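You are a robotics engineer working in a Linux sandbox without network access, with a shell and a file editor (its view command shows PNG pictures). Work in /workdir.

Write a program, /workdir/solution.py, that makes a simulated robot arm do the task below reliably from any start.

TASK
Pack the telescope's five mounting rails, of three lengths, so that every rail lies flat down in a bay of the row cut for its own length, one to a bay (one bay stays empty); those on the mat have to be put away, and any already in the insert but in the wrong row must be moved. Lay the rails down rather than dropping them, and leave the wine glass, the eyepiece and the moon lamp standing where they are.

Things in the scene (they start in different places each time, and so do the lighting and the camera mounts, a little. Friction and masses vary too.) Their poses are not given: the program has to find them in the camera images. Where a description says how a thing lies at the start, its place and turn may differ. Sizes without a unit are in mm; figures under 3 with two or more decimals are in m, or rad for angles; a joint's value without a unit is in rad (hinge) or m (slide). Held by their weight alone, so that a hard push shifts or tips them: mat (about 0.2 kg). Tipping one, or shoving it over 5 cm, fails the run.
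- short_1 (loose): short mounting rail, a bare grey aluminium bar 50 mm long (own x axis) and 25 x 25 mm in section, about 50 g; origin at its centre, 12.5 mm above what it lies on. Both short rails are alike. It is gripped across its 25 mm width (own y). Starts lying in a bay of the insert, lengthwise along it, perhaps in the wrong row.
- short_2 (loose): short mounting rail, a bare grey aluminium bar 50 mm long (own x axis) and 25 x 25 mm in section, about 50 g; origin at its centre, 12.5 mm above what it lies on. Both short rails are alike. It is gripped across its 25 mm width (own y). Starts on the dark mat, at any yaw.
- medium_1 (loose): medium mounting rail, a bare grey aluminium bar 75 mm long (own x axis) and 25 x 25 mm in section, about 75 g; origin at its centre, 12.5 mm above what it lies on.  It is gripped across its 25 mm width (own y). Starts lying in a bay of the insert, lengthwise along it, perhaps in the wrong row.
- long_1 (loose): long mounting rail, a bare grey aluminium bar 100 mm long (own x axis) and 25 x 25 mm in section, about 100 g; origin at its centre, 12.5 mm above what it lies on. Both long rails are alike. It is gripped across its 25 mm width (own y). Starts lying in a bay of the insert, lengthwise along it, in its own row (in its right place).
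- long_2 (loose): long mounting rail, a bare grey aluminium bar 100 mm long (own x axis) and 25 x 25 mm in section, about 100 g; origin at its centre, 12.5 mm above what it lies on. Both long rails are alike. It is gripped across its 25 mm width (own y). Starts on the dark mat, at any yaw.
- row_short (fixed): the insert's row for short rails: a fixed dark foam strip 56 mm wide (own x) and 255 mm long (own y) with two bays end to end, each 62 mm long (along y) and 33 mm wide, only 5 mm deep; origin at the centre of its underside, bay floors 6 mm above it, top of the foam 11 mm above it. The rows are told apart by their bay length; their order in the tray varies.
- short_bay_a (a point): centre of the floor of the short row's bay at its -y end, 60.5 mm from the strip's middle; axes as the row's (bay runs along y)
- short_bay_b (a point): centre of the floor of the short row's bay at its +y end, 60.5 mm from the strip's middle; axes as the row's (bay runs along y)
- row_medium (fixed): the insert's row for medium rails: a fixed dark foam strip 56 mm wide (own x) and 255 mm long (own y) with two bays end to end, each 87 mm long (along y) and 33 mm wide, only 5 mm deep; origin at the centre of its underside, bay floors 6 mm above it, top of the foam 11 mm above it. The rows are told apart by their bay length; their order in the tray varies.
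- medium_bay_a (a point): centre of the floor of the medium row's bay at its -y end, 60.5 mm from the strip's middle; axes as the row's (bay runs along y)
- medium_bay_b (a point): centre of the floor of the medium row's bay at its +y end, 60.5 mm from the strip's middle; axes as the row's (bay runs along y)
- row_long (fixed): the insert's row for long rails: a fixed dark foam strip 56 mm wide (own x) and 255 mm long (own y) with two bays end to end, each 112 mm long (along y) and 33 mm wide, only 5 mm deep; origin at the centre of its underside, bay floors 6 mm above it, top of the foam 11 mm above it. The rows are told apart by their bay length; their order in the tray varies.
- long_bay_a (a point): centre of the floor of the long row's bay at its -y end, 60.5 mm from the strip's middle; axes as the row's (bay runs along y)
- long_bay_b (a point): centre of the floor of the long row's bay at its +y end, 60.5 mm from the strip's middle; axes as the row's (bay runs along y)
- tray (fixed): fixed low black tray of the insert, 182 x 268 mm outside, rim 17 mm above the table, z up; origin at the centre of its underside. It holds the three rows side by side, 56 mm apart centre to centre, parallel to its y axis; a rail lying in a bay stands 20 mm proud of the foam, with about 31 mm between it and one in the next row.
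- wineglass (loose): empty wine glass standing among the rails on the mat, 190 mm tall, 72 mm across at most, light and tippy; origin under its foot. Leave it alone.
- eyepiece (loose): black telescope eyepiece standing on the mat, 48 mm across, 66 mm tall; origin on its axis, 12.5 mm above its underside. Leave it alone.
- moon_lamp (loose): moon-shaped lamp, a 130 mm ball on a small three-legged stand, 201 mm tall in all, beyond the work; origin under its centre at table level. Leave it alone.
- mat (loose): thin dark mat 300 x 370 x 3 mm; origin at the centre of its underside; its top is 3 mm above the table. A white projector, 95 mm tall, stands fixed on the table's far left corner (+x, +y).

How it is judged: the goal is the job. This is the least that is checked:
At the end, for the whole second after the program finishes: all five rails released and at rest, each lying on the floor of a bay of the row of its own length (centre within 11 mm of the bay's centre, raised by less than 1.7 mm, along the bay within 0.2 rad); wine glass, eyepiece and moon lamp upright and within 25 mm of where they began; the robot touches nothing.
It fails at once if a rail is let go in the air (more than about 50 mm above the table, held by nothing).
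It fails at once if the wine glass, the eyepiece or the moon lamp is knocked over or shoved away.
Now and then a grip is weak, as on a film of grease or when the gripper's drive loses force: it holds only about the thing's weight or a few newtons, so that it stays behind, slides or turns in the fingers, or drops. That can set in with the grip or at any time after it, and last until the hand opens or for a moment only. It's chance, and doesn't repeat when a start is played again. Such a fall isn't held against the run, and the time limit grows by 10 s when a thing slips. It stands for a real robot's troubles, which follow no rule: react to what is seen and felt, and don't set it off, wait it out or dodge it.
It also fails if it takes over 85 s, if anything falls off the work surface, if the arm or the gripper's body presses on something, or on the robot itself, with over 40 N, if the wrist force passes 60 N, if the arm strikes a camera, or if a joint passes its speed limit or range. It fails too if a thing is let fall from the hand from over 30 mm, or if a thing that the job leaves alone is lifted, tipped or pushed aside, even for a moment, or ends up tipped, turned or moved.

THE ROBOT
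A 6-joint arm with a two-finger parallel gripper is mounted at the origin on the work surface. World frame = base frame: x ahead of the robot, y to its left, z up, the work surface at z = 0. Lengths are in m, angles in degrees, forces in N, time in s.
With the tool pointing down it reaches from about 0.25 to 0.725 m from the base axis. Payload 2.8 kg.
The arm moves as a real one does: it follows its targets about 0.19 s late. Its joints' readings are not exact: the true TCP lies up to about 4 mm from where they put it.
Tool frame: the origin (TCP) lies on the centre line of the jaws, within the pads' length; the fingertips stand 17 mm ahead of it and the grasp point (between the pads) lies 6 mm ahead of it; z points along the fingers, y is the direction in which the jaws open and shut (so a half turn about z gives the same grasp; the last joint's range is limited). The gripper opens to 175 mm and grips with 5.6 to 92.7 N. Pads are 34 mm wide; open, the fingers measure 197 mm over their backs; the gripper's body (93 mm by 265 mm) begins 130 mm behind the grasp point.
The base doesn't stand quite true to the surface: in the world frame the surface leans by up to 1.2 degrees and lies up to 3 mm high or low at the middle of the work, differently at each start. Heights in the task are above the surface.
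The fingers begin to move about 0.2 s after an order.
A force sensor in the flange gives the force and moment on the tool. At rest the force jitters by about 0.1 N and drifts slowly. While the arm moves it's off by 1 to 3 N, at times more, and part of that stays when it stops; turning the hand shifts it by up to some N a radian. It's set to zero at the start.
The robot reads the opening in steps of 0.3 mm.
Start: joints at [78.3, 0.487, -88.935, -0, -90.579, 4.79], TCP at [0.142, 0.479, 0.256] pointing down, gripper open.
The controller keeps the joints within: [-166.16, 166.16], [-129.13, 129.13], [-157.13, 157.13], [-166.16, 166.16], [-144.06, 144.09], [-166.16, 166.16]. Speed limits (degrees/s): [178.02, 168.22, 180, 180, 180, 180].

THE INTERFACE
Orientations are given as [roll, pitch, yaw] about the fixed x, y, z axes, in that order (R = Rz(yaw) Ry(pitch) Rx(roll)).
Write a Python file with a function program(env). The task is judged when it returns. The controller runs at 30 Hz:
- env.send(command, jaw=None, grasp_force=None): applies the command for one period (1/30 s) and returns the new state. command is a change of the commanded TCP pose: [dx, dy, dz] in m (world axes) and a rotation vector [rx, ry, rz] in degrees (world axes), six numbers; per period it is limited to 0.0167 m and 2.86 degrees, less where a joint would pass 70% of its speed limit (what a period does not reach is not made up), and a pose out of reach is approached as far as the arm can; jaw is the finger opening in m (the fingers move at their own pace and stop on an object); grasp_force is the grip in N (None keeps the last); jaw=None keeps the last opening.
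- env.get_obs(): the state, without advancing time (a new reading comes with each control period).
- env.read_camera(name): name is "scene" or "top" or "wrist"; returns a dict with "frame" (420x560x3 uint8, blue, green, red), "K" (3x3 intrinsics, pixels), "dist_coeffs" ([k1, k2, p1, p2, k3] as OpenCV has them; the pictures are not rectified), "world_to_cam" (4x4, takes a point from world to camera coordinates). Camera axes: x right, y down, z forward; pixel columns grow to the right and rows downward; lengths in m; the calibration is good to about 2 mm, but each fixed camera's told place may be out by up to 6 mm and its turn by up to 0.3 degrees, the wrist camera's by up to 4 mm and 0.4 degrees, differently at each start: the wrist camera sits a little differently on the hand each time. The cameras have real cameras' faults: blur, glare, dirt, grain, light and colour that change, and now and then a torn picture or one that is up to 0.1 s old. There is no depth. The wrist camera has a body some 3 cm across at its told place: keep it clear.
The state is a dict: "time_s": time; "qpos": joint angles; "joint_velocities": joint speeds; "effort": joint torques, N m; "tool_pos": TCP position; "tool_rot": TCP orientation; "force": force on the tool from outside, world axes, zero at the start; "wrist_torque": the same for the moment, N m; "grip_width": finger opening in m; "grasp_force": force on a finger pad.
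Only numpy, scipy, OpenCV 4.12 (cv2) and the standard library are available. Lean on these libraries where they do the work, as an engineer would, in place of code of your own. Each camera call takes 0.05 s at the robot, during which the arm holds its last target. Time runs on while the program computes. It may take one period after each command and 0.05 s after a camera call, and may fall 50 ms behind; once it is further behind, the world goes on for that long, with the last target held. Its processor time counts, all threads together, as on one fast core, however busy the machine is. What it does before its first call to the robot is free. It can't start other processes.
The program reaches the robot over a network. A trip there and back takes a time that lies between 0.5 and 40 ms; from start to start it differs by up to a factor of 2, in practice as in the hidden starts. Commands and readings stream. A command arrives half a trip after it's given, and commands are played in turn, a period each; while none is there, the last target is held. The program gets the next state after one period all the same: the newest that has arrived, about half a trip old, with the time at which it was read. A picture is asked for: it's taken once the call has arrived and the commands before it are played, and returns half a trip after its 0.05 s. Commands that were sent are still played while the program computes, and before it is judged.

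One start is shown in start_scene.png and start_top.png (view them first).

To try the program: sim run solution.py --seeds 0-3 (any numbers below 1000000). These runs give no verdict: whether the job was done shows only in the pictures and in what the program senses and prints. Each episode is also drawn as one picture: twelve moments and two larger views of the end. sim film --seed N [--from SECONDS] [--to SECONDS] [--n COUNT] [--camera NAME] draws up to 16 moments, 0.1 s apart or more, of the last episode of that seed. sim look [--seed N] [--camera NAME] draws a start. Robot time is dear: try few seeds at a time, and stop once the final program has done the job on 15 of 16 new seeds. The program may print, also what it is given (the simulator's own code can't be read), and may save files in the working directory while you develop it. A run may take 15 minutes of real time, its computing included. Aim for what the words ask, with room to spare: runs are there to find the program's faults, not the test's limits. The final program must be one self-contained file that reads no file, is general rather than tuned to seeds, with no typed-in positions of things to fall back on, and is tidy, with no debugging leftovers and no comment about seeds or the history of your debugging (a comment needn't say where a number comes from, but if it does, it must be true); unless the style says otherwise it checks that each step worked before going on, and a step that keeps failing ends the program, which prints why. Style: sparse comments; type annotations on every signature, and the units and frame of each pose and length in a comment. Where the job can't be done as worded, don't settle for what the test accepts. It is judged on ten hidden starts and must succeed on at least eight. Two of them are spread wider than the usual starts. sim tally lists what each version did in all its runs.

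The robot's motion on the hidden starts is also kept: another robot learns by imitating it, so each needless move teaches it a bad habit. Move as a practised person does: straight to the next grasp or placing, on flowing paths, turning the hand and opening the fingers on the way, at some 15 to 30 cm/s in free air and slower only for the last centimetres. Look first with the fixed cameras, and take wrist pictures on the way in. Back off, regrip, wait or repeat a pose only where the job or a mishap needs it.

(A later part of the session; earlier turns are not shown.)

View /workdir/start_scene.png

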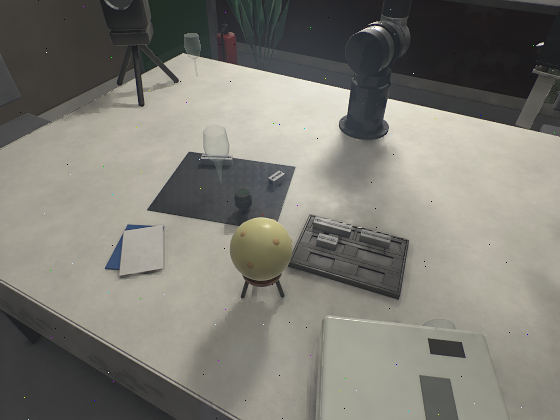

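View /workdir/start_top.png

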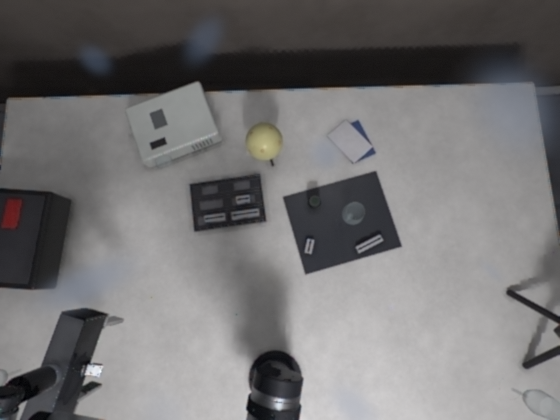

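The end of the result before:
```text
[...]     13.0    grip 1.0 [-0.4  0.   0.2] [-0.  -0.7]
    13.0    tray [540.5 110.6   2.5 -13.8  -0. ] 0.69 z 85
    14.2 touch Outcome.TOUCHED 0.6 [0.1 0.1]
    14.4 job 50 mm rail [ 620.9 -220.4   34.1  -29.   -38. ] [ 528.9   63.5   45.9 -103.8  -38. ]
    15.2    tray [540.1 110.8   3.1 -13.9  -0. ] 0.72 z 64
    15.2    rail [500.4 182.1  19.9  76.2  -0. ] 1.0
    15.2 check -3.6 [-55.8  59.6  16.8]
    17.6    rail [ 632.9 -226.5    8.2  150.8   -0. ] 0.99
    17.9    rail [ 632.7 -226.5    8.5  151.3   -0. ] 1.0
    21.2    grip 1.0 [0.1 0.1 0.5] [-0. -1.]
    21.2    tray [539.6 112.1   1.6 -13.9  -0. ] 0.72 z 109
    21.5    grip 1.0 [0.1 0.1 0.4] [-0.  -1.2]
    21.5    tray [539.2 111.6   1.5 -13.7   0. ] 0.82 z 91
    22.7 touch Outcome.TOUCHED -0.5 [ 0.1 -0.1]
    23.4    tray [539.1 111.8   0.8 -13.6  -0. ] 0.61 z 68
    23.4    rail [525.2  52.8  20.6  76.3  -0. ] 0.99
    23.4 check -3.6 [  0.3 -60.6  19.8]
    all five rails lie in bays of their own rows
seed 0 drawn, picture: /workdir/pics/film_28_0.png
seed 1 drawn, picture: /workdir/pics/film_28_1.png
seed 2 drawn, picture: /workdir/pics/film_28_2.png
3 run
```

```bash
cd /workdir && wc solution.py && sed -n 1,520p solution.py
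```

```bash
cd /workdir && sed -n 520,1000p solution.py
```

```bash
cd /workdir && sed -n '1000,$p' solution.py; cat tail.py; cat lv.py; cat mkset.py
```

```text
 1205  7749 62328 solution.py
"""Pack five mounting rails into the bays cut for their lengths.

Lengths are in m, angles in rad, forces in N, unless a comment says otherwise.
A *pose* is a 4x4 matrix that takes points from a thing's own frame to the frame named.
A *station* is a pose of the hand, [x, y, z, yaw, tilt]: the TCP in the world frame, with
R = Rz(yaw) Ry(tilt) Rx(pi). Tilt leans the hand about the jaw axis, so the pads stay upright.
"""
from __future__ import annotations

import itertools
from collections import deque
from dataclasses import dataclass, replace
from enum import Enum
from typing import Any, Callable, Sequence

import cv2
import numpy as np
from scipy.interpolate import BSpline
from scipy.spatial.transform import Rotation

Array = np.ndarray
cv2.setNumThreads(1)

# Rails, tray and mat: m, each in its own frame. A rail runs along its x, a bay along the tray's y.
SHORT, MEDIUM, LONG = 0.050, 0.075, 0.100
SECTION = 0.025
GROOVE_WIDTH, GROOVE_INSET, SCREW_RADIUS, SCREW_INSET = 0.0055, 0.003, 0.0044, 0.012
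TRAY_SIZE, RIM_WIDTH = np.array([0.182, 0.268]), 0.005
RIM_Z, FOAM_Z, FLOOR_Z = 0.017, 0.011, 0.006
ROW_X, BAY_Y, BAY_WIDTH, BAY_SPARE = (-0.056, 0.0, 0.056), (-0.0605, 0.0605), 0.033, 0.012
MAT_SIZE, MAT_Z = np.array([0.300, 0.370]), 0.003

# Things to leave alone: (height above the table, radius) in m.
GLASS_BOWL = ((0.105, 0.026), (0.125, 0.036), (0.150, 0.036), (0.172, 0.034), (0.193, 0.032))
GLASS_STEM = ((0.010, 0.003), (0.035, 0.005), (0.060, 0.008), (0.085, 0.010))
GLASS_FOOT = ((0.006, 0.036),)
EYEPIECE = ((0.020, 0.024), (0.045, 0.024), (0.069, 0.024))
LAMP_BALL, LAMP_STAND = (0.136, 0.065), ((0.005, 0.065), (0.060, 0.050))

# The hand: m, tool frame. Boxes are (low corner, high corner).
TIP_Z, PAD_HALF, FINGER_THICKNESS, FINGER_ROOT_Z = 0.017, 0.017, 0.011, -0.122
HAND_BOXES = (((-0.033, -0.133, -0.250), (0.033, 0.133, -0.138)),  # body
              ((-0.012, -0.133, -0.138), (0.012, 0.133, -0.124)),  # guide under it
              ((-0.082, -0.022, -0.170), (-0.030, 0.022, -0.118)),  # fitting on its side
              ((0.055, -0.018, -0.243), (0.092, 0.018, -0.207)),  # camera
              ((-0.045, -0.045, -0.440), (0.045, 0.045, -0.250)))  # wrist
BODY_FACE = ((-0.02, -0.08, -0.150), (0.032, 0.08, -0.145))  # what the camera sees of the body


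class Failure(Exception):
    """A step that cannot be completed."""


# ---------------------------------------------------------------- geometry

def make_pose(position: Sequence[float], yaw: float = 0.0, pitch: float = 0.0) -> Array:
    pose = np.eye(4)
    pose[:3, :3] = Rotation.from_euler("ZY", [yaw, pitch]).as_matrix()
    pose[:3, 3] = position
    return pose


def displacement(twist: Array) -> Array:
    """Pose from a shift (m) and a rotation vector (rad)."""
    pose = make_pose(twist[:3])
    pose[:3, :3] = cv2.Rodrigues(twist[3:])[0]
    return pose


def apply(pose: Array, points: Array) -> Array:
    return np.asarray(points) @ pose[:3, :3].T + pose[:3, 3]


def heading(pose: Array) -> tuple[float, float]:
    """Yaw and pitch of a pose's x axis."""
    return float(np.arctan2(pose[1, 0], pose[0, 0])), float(-np.arcsin(pose[2, 0]))


def wrap(angle: Array | float, period: float = 2 * np.pi) -> Array:
    return (angle + period / 2) % period - period / 2


def corners(low: Sequence[float], high: Sequence[float]) -> Array:
    return np.array(list(itertools.product(*zip(low, high))))


def rings(centre: Array, profile: Sequence[tuple[float, float]], count: int = 14) -> Array:
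    """Points on an upright round thing that stands at centre."""
    turn = np.linspace(0, 2 * np.pi, count, endpoint=False)
    return np.vstack([np.c_[r * np.cos(turn), r * np.sin(turn), np.full(count, z)]
                      for z, r in profile]) + centre


def finger_boxes(opening: float) -> list[tuple[Sequence[float], Sequence[float]]]:
    """The two fingers, then the two slides that carry them."""
    inner, outer, end = opening / 2, opening / 2 + FINGER_THICKNESS, opening / 2 + 0.048
    return [((-PAD_HALF, inner, FINGER_ROOT_Z), (PAD_HALF, outer, TIP_Z)),
            ((-PAD_HALF, -outer, FINGER_ROOT_Z), (PAD_HALF, -inner, TIP_Z)),
            ((-0.028, inner, -0.140), (0.028, end, FINGER_ROOT_Z)),
            ((-0.028, -end, -0.140), (0.028, -inner, FINGER_ROOT_Z))]


@dataclass(eq=False)
class Rail:
    length: float  # m
    pose: Array  # its centre, world frame
    packed: bool = False
    fallen: bool = False
    grooved: bool = True  # the face with the groove is up
    tries: int = 0

    def __str__(self) -> str:
        return f"{self.length * 1000:.0f} mm rail"

    @property
    def half(self) -> Array:
        return np.array([self.length, SECTION, SECTION]) / 2

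    def outline(self) -> Array:
        """Corners, world frame."""
        return apply(self.pose, corners(-self.half, self.half))


@dataclass
class Tray:
    pose: Array  # centre of its underside, world frame
    rows: tuple[float, ...]  # m, the rail length that each row of ROW_X is cut for

    def bays(self, length: float) -> list[Array]:
        """Poses (tray frame) of a rail of this length in either of its bays, either way round."""
        x = ROW_X[self.rows.index(length)]
        return [make_pose((x, y, FLOOR_Z + SECTION / 2), yaw)
                for y in BAY_Y for yaw in (np.pi / 2, -np.pi / 2)]

    def overhang(self, rail: Rail) -> float:
        """How far (m) a rail sticks out of the nearer of its own bays; negative if inside."""
        room = np.array([rail.length + BAY_SPARE, BAY_WIDTH]) / 2
        return min(float((np.abs(apply(np.linalg.inv(self.pose @ bay), rail.outline())[:, :2])
                          - room).max()) for bay in self.bays(rail.length))

    def covers(self, point: Array) -> bool:
        return bool((np.abs(apply(np.linalg.inv(self.pose), point)[:2]) < TRAY_SIZE / 2).all())


# ---------------------------------------------------------------- pictures

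class View:
    """A picture with its calibration."""

    def __init__(self, shot: dict[str, Any]) -> None:
        self.colour = shot["frame"].astype(np.float32)
        self.grey = np.ascontiguousarray(self.colour[..., 1])  # green has no colour fringes
        self.smooth = blur(self.grey, 0.6)
        self.K = np.asarray(shot["K"], float)
        self.distortion = np.asarray(shot["dist_coeffs"], float)
        self.to_camera = np.asarray(shot["world_to_cam"], float)

    def eye(self, pose: Array) -> Array:
        """The camera's place in the frame of a world pose."""
        return np.linalg.inv(self.to_camera @ pose)[:3, 3]

    def project(self, points: Array) -> tuple[Array, Array]:
        """Pixels of world points, and their derivatives by the points (pixels per m)."""
        pixels, jacobian = cv2.projectPoints(apply(self.to_camera, points), np.zeros(3),
                                             np.zeros(3), self.K, self.distortion)
        return pixels[:, 0], jacobian[:, 3:6].reshape(-1, 2, 3) @ self.to_camera[:3, :3]

    def rectify(self, image: Array, plane: Array, half: Sequence[float], step: float) -> Array:
        """The image on the xy plane of a world pose, out to +-half, step m per pixel."""
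        nx, ny = (int(round(h / step)) for h in half)
        grid = np.array([[step, 0, -nx * step], [0, step, -ny * step], [0, 0, 0], [0, 0, 1]])
        homography = (self.to_camera @ plane @ grid)[:3]
        maps = cv2.initUndistortRectifyMap(self.K, self.distortion, np.linalg.inv(homography),
                                           np.eye(3), (2 * nx + 1, 2 * ny + 1), cv2.CV_32FC1)
        return cv2.remap(image, *maps, cv2.INTER_LINEAR, borderMode=cv2.BORDER_REPLICATE)

    def cover(self, solids: Sequence[Array], grow: int = 3) -> Array:
        """Mask of the pixels that convex solids (world points) hide, grown by some pixels."""
        mask = np.zeros(self.grey.shape, np.uint8)
        for solid in solids:
            pixels = np.clip(self.project(solid)[0], -2000, 2000).round().astype(np.int32)
            cv2.fillConvexPoly(mask, cv2.convexHull(pixels), 1)
        return cv2.dilate(mask, np.ones((2 * grow + 1,) * 2, np.uint8))


def blur(image: Array, sigma: float) -> Array:
    return cv2.GaussianBlur(image, (0, 0), sigma)


def pattern(half: Sequence[float], step: float, patches: Sequence[Sequence[float]]) -> Array:
    """A template out to +-half: the sum of rectangles (x, y, size x, size y, value)."""
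    x, y = (np.arange(-round(h / step), round(h / step) + 1) * step for h in half)
    return np.float32(sum(value * np.outer(np.clip((sy / 2 - np.abs(y - cy)) / step + 0.5, 0, 1),
                                           np.clip((sx / 2 - np.abs(x - cx)) / step + 0.5, 0, 1))
                          for cx, cy, sx, sy, value in patches))


def search(view: View, image: Array, plane: Array, half: Sequence[float], step: float,
           template: Array, yaws: Sequence[float], count: int = 1,
           method: int = cv2.TM_CCOEFF_NORMED) -> list[tuple[float, Array]]:
    """Best matches (score, world pose) of a template on a plane, at up to count places per yaw."""
    found = []
    for yaw in yaws:
        turned = plane @ make_pose((0, 0, 0), yaw)
        score = cv2.matchTemplate(np.float32(view.rectify(image, turned, half, step)), template, method)
        for _ in range(count):
            _, best, _, place = cv2.minMaxLoc(score)
            xy = (np.array(place) - (np.array(score.shape[::-1]) - 1) / 2) * step
            found.append((best, turned @ make_pose((*xy, 0))))
            cv2.circle(score, place, min(template.shape) // 2, -1, -1)
    return sorted(found, key=lambda match: -match[0])


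# Edges are arrays (n, 3, 3) in a thing's own frame: point (m), direction, and way to the bright
# side, which is zero for a thin dark line.

def edge(start: Sequence[float], end: Sequence[float], bright: Sequence[float],
         spacing: float) -> Array:
    run = np.subtract(end, start)
    count = max(int(np.linalg.norm(run) / spacing), 1)
    points = start + np.outer((np.arange(count) + 0.5) / count, run)
    return np.stack(np.broadcast_arrays(points, run, bright), 1)


def rectangle_edges(centre: Sequence[float], half: Sequence[float], outside: int, spacing: float,
                    height: Callable[[Array, Array], float]) -> Array:
    """A rectangle, bright outside (1), inside (-1) or a line (0), at height(point, normal)."""
    sides = []
    for axis, sign in itertools.product((0, 1), (1, -1)):
        normal, run = sign * np.eye(3)[axis], np.eye(3)[1 - axis] * (half[1 - axis] - 0.002)
        middle = np.array([*centre, 0.0]) + normal * half[axis]
        middle[2] = height(middle, normal)
        sides.append(edge(middle - run, middle + run, outside * normal, spacing))
    return np.concatenate(sides)


def tray_edges(tray: Tray, eye: Array) -> Array:
    """The tray's outline, the gaps around its rows, and its bays, as seen from eye (tray frame)."""
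    def facing(near: float, far: float) -> Callable[[Array, Array], float]:
        return lambda point, normal: near if (eye - point) @ normal > 0 else far

    inside = TRAY_SIZE / 2 - RIM_WIDTH - 0.0007
    parts = [rectangle_edges((0, 0), TRAY_SIZE / 2, 1, 0.010, facing(0, RIM_Z)),
             rectangle_edges((0, 0), inside, 0, 0.008, facing(RIM_Z, FOAM_Z + 0.002))]
    parts += [edge((x, -inside[1], FOAM_Z), (x, inside[1], FOAM_Z), (0, 0, 0), 0.010)
              for x in (ROW_X[0] / 2, ROW_X[2] / 2)]
    for (x, length), y in itertools.product(zip(ROW_X, tray.rows), BAY_Y):
        half = (BAY_WIDTH / 2, (length + BAY_SPARE) / 2)
        parts.append(rectangle_edges((x, y), half, -1, 0.005, facing(FOAM_Z, FLOOR_Z)))
    return np.concatenate(parts)


def rail_edges(length: float, eye: Array, outside: int, grooved: bool) -> Array:
    """A rail as seen from eye (rail frame): the groove and screws on its top, if grooved, and its
    outline against a darker (-1) or brighter (1) ground; 0 leaves the outline out."""
    top, parts = SECTION / 2, []
    if outside:
        outline = rectangle_edges((0, 0), (length / 2, top), outside, 0.003,
                                  lambda p, n: -top if (eye - p) @ n > 0 else top)
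        parts.append(outline[outline[:, 0, 2] > 0] if grooved else outline)  # the foot is often in shade
    for sign in (1, -1) if grooved else ():
        run, y = length / 2 - SCREW_INSET - SCREW_RADIUS, sign * GROOVE_WIDTH / 2
        parts.append(edge((-run, y, top), (run, y, top), (0, sign, 0), 0.0025))
        x = sign * (length / 2 - GROOVE_INSET)
        parts.append(edge((x, -0.0015, top), (x, 0.0015, top), (sign, 0, 0), 0.0007))
        for turn in np.radians([55, 75, 105, 125, -55, -75, -105, -125]):
            out = np.array([np.cos(turn), np.sin(turn), 0])
            point = (sign * (length / 2 - SCREW_INSET), 0, top) + SCREW_RADIUS * out
            parts.append(np.array([[point, (-out[1], out[0], 0), out]]))
    return np.concatenate(parts)


def hand_edges(opening: float) -> Array:
    """Outline of the open fingers in the wrist picture (tool frame)."""
    parts = []
    for sign in (1, -1):
        pad, back = sign * opening / 2, sign * (opening / 2 + 0.0105)
        parts += [edge((-0.013, pad, TIP_Z), (0.013, pad, TIP_Z), (0, -sign, 0), 0.002),
                  edge((-0.016, pad, 0.014), (-0.016, pad, -0.030), (0, -sign, 0), 0.003),
                  edge((PAD_HALF, back, 0.012), (PAD_HALF, back, -0.060), (1, 0, 0), 0.005)]
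    return np.concatenate(parts)


def sample(image: Array, pixels: Array) -> Array:
    return cv2.remap(image, pixels.astype(np.float32), None, cv2.INTER_LINEAR,
                     borderMode=cv2.BORDER_REPLICATE)


def contrast(dark: Array, bright: Array) -> Array:
    """0 for no edge or one the wrong way round, 1 for a clear one."""
    return np.clip((bright - dark) / (0.10 * (bright + dark) + 3), 0, 1)


class EdgeFit:
    """Moves a world pose until the thing's edges lie on those of a picture.

    spread is the pose's uncertainty along and about its own axes (m, rad), hidden a mask of
    pixels to ignore.
    """

    def __init__(self, view: View, pose: Array, edges: Array, spread: Sequence[float],
                 hidden: Array | None = None) -> None:
        self.view, self.start, self.edges = view, pose, edges
        # The unknowns: a twist of the pose, and the pixels by which bright areas bloom.
        self.twist, self.stiffness = np.zeros(7), np.diag(np.r_[spread, 0.25] ** -2.0)
        self.usable = np.zeros(view.grey.shape, np.float32)
        self.usable[3:-3, 3:-3] = 1 if hidden is None else 1 - hidden[3:-3, 3:-3]

    @property
    def pose(self) -> Array:
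        return self.start @ displacement(self.twist[:6])

    def measure(self, reach: int = 0) -> float:
        """Note the image edges near each edge point, up to reach pixels off; gives the share in view."""
        pose, points = self.pose, self.edges[:, 0]
        pixels, jacobian = self.view.project(apply(pose, points))
        jacobian = jacobian @ pose[:3, :3]
        along, bright = (np.einsum("nij,nj->ni", jacobian, self.edges[:, k]) for k in (1, 2))
        normal = along[:, ::-1] * (1, -1) / (np.linalg.norm(along, axis=1, keepdims=True) + 1e-9)
        normal[(normal * bright).sum(1) < 0] *= -1
        stepped = bright.any(1)
        shift = self.best_shift(pixels[stepped], normal[stepped], reach)
        seen = sample(self.usable, (pixels + shift)[None])[0] > 0.99
        offset, strength = features(self.view.smooth, pixels + shift, normal, stepped)
        pull = np.einsum("ni,nij->nj", normal, jacobian)
        rows = np.c_[pull, np.cross(points, pull), -1.0 * stepped]  # pixels per unknown
        target = offset + (normal @ shift + rows[:, :6] @ self.twist[:6])[:, None]
        self.rows, self.target, self.strength, self.error = (
            part[seen] for part in (rows, target, strength, offset - rows[:, 6:] * self.twist[6]))
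        return float(seen.mean())

    def best_shift(self, pixels: Array, normal: Array, reach: int) -> Array:
        steps = np.arange(-reach, reach + 1, 2, dtype=np.float32)
        shifts = np.stack(np.meshgrid(steps, steps), -1).reshape(-1, 2)
        every = len(pixels) // 200 + 1
        places, step = np.float32(pixels[::every]) + shifts[:, None], np.float32(1.5 * normal[::every])
        dark, bright = sample(self.view.smooth, places - step), sample(self.view.smooth, places + step)
        score = (contrast(dark, bright) - 0.3 * contrast(bright, dark)) * sample(self.usable, places)
        return shifts[np.argmax(score.sum(1))]

    def settle(self, widths: Sequence[float]) -> float:
        """Least squares on image edges within these widths (pixels); gives the share that fit."""
        for width in widths:
            weight = self.strength * np.exp(-0.5 * (self.error / width) ** 2)
            self.twist = np.linalg.solve(self.rows.T * weight.sum(1) @ self.rows + self.stiffness,
                                         self.rows.T @ (weight * self.target).sum(1))
            self.error = self.target - (self.rows @ self.twist)[:, None]
        return float(((np.abs(self.error) < 1.2) & (self.strength > 0.4)).any(1).mean())

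    def vote(self, slack: float) -> None:
        """Jump to the place, within slack m of the start, that most edges agree with.

        Shadows make false edges close to the true ones. The edges must run along x or y.
        """
        self.twist[:3] = 0
        error = self.target - (self.rows @ self.twist)[:, None]
        steps, shifts = np.arange(-14, 14.01, 0.25), np.linspace(-slack, slack, 41)
        votes = (self.strength[..., None] * np.exp(-((error[..., None] - steps) / 0.9) ** 2)).max(1)
        groups = [np.flatnonzero(np.abs(self.rows[:, :2]).argmax(1) == axis) for axis in (0, 1)]
        most = -np.inf
        for z in shifts[::4]:
            move, total = np.array([0, 0, z]), -6 * (z / slack) ** 2
            for axis, group in enumerate(groups):
                offsets = np.outer(shifts, self.rows[group, axis]) + z * self.rows[group, 2]
                places = np.clip(np.rint((offsets - steps[0]) * 4), 0, len(steps) - 1).astype(int)
                score = votes[group, places].sum(1) - 6 * (shifts / slack) ** 2
                move[axis], total = shifts[score.argmax()], total + score.max()
            if total > most:
                most, self.twist[:3] = total, move

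    def run(self, reach: int, in_view: float = 0.1, slack: float = 0.0) -> tuple[Array, float]:
        """The fitted pose and the share of visible edges that fit; in_view of all must be visible."""
        if self.measure(reach) < in_view:
            return self.start, 0.0
        self.settle((3.0, 2.0, 1.5, 1.5))
        if slack:
            self.vote(slack)
        if self.measure() < in_view:
            return self.start, 0.0
        support = self.settle((0.8,) * 3 if slack else (1.3, 1.0, 0.8, 0.8))
        return self.pose, support


def features(image: Array, pixels: Array, normal: Array, stepped: Array) -> tuple[Array, Array]:
    """Offsets (pixels along the normal) and contrasts of the clearest steps, or else dark lines."""
    steps = np.arange(-12, 12.1, 0.5)
    profile = sample(image, pixels[:, None] + steps[:, None] * normal[:, None])
    flanks = np.minimum(profile[:, :-10], profile[:, 10:])
    dark = np.where(stepped[:, None], profile[:, 3:-7], profile[:, 5:-5])
    bright = np.where(stepped[:, None], profile[:, 7:-3], flanks)
    rise = bright - dark
    before, top, after = rise[:, :-2], rise[:, 1:-1], rise[:, 2:]
    crest = (top >= before) & (top > after)
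    offset = steps[6:-6] + (after - before) / (4 * np.maximum(2 * top - before - after, 1e-3))
    strength = contrast(dark, bright)[:, 1:-1] * crest
    best = np.argsort(-top * crest, axis=1)[:, :3]
    return np.take_along_axis(offset * crest, best, 1), np.take_along_axis(strength, best, 1)


def uncertainty(xy: float, z: float, lean: float, yaw: float) -> Array:
    """A spread for EdgeFit from m, m, degrees and degrees."""
    return np.array([xy, xy, z, *np.radians([lean, lean, yaw])])


# ---------------------------------------------------------------- the first look

@dataclass
class Scene:
    tray: Tray
    rails: list[Rail]
    glass: Array  # where each of these stands on the table: m, world frame
    eyepiece: Array
    lamp: Array

    def shift(self, by: Array, tray_side: bool, mat_side: bool) -> None:
        """Move things by a correction (m, world axes) that was measured near them."""
        for rail in self.rails:
            if tray_side if self.tray.covers(rail.pose[:3, 3]) else mat_side:
                rail.pose = make_pose(by) @ rail.pose
        if tray_side:
            self.tray.pose, self.lamp = make_pose(by) @ self.tray.pose, self.lamp + by
        if mat_side:
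            self.glass, self.eyepiece = self.glass + by, self.eyepiece + by


WORK_CENTRE, WORK_HALF = (0.55, -0.05), 0.62  # m, world frame: the arm's reach ahead of it


def find_slab(top: View, darkness: Array, size: Array, height: float) -> Array:
    """World pose of the underside of a dark rectangle on the pale table."""
    step = 0.008
    template = pattern(size / 2 + 0.024, step, [(0, 0, *size, 1)])
    _, pose = search(top, darkness, make_pose((*WORK_CENTRE, height)), (WORK_HALF,) * 2, step,
                     template, np.radians(np.arange(-90, 90, 5)), method=cv2.TM_CCOEFF)[0]
    edges = rectangle_edges((0, 0), size / 2, 1, 0.008, lambda p, n: 0.0)
    pose, support = EdgeFit(top, pose, edges, uncertainty(0.02, 1e-4, 0.01, 5)).run(2)
    if support < 0.4:
        raise Failure(f"no dark {size[0]:.3f} x {size[1]:.3f} m rectangle in the top picture")
    return pose @ make_pose((0, 0, -height))


def rail_pattern(length: float, step: float, outside: int = -1, grooved: bool = True) -> Array:
    patches = [(0, 0, length, SECTION, -outside),
               (0, 0, length - 2 * GROOVE_INSET, GROOVE_WIDTH * 1.2, -0.9 * grooved)]
    return pattern((length / 2 + 0.007, SECTION / 2 + 0.006), step, patches)


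def find_rails(top: View, plane: Array, half: Sequence[float], lengths: Sequence[float],
               yaws: Sequence[float], known: Sequence[Rail] = ()) -> list[Rail]:
    """One rail of each length, longest first, with its top face on the plane (world pose)."""
    step, rails = 0.0025, []
    for length in lengths:
        taken = top.cover([rail.outline() for rail in (*known, *rails)], 1)
        image = cv2.inpaint(top.grey.astype(np.uint8), taken, 2, cv2.INPAINT_TELEA)
        template = blur(rail_pattern(length, step), 0.8)
        score, pose = search(top, image, plane, half, step, template, yaws)[0]
        if score < 0.5:
            raise Failure(f"no {length * 1000:.0f} mm rail in the top picture")
        _, pose = search(top, image, pose, (length / 2 + 0.012, 0.024), 0.001,
                         blur(rail_pattern(length, 0.001), 2.0), np.radians(np.arange(-4, 5)))[0]
        rails.append(Rail(length, pose @ make_pose((0, 0, -SECTION / 2))))
    return rails


def read_rows(view: View, pose: Array, long_row: int, hidden: Array) -> Tray:
    """The order of the rows, and the place near pose (world), that best explain the pale bay floors."""
    step, half, slack = 0.001, TRAY_SIZE / 2 - 0.014, 0.008
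    plane = pose @ make_pose((0, 0, (FLOOR_Z + FOAM_Z) / 2))
    seen = np.float32(view.rectify(hidden, plane, half, step) == 0)
    picture = np.log(view.rectify(view.grey, plane, half, step) + 5)
    picture -= blur(picture * seen, 20) / (blur(seen, 20) + 1e-6)
    options = []
    for rows in itertools.permutations((SHORT, MEDIUM, LONG)):
        if rows[long_row] == LONG:
            floors = pattern(half + slack, step, [(x, y, BAY_WIDTH, length + BAY_SPARE, 1)
                                                  for x, length in zip(ROW_X, rows) for y in BAY_Y])
            score = cv2.matchTemplate(blur(floors, 2) - blur(floors, 20), picture,
                                      cv2.TM_CCORR_NORMED, mask=seen)
            _, best, _, place = cv2.minMaxLoc(score)
            options.append((best, Tray(pose @ make_pose((*(slack - step * np.array(place)), 0)), rows)))
    DEBUG("rows", sorted(round(o[0], 2) for o in options), (np.linalg.inv(pose) @ max(options, key=lambda o: o[0])[1].pose)[:2, 3] * 1e3)
    return max(options, key=lambda option: option[0])[1]


def spot_map(view: View, image: Array, plane: Array, half: Sequence[float], step: float,
             radius: float) -> Array:
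    """How much a disc exceeds the image on all sides of it, over a plane (world pose)."""
    flat = view.rectify(image, plane, half, step)
    size = int(1.6 * radius / step) + 1
    x, y = np.meshgrid(*[np.arange(-size, size + 1) * step / radius] * 2)
    distance, quarter = np.hypot(x, y), np.floor(np.arctan2(y, x) / (np.pi / 2)) % 4
    parts = [distance < 0.95] + [(distance > 1.1) & (distance < 1.6) & (quarter == k) for k in range(4)]
    disc, *around = (cv2.filter2D(flat, -1, np.float32(part / part.sum())) for part in parts)
    return disc - (np.max(around, 0) + np.mean(around, 0)) / 2


def peak(score: Array, plane: Array, step: float) -> Array:
    """The table point (world frame) under the best score of a map over a plane."""
    xy = (np.array(cv2.minMaxLoc(score)[3]) - (np.array(score.shape[::-1]) - 1) / 2) * step
    return apply(plane, (*xy, 0)) * (1, 1, 0)


def outline_map(view: View, plane: Array, half: Sequence[float], step: float,
                solids: Sequence[Array]) -> Array:
    """How well the picture's edges, however faint, follow the outline of solids (plane frame)."""
    flat = view.rectify(blur(np.log(view.colour.mean(2) + 5), 0.7), plane, half, step)
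    gx, gy = (cv2.Sobel(flat, -1, dx, 1 - dx) for dx in (1, 0))
    power = gx ** 2 + gy ** 2
    slant = (gx + 1j * gy) ** 2 / (power + 4 * np.median(power) + 1e-9)
    eye = view.eye(plane)
    casts = [(eye + (solid - eye) * (eye[2] / (eye[2] - solid[:, 2:])))[:, :2] / step
             for solid in solids]
    size = int(np.abs(np.vstack(casts)).max()) + 5
    shape = np.zeros((2 * size + 1,) * 2, np.float32)
    for cast in casts:
        cv2.fillConvexPoly(shape, cv2.convexHull(np.int32((cast + size) * 16)), 1, shift=4)
    rim = np.dot(np.dstack([cv2.Sobel(blur(shape, 1), -1, dx, 1 - dx) for dx in (1, 0)]), (1, 1j))
    kernel = rim ** 2 / np.sum(np.abs(rim) ** 2)
    return sum(cv2.filter2D(np.float32(part(slant)), -1, np.float32(part(kernel)))
               for part in (np.real, np.imag))
```

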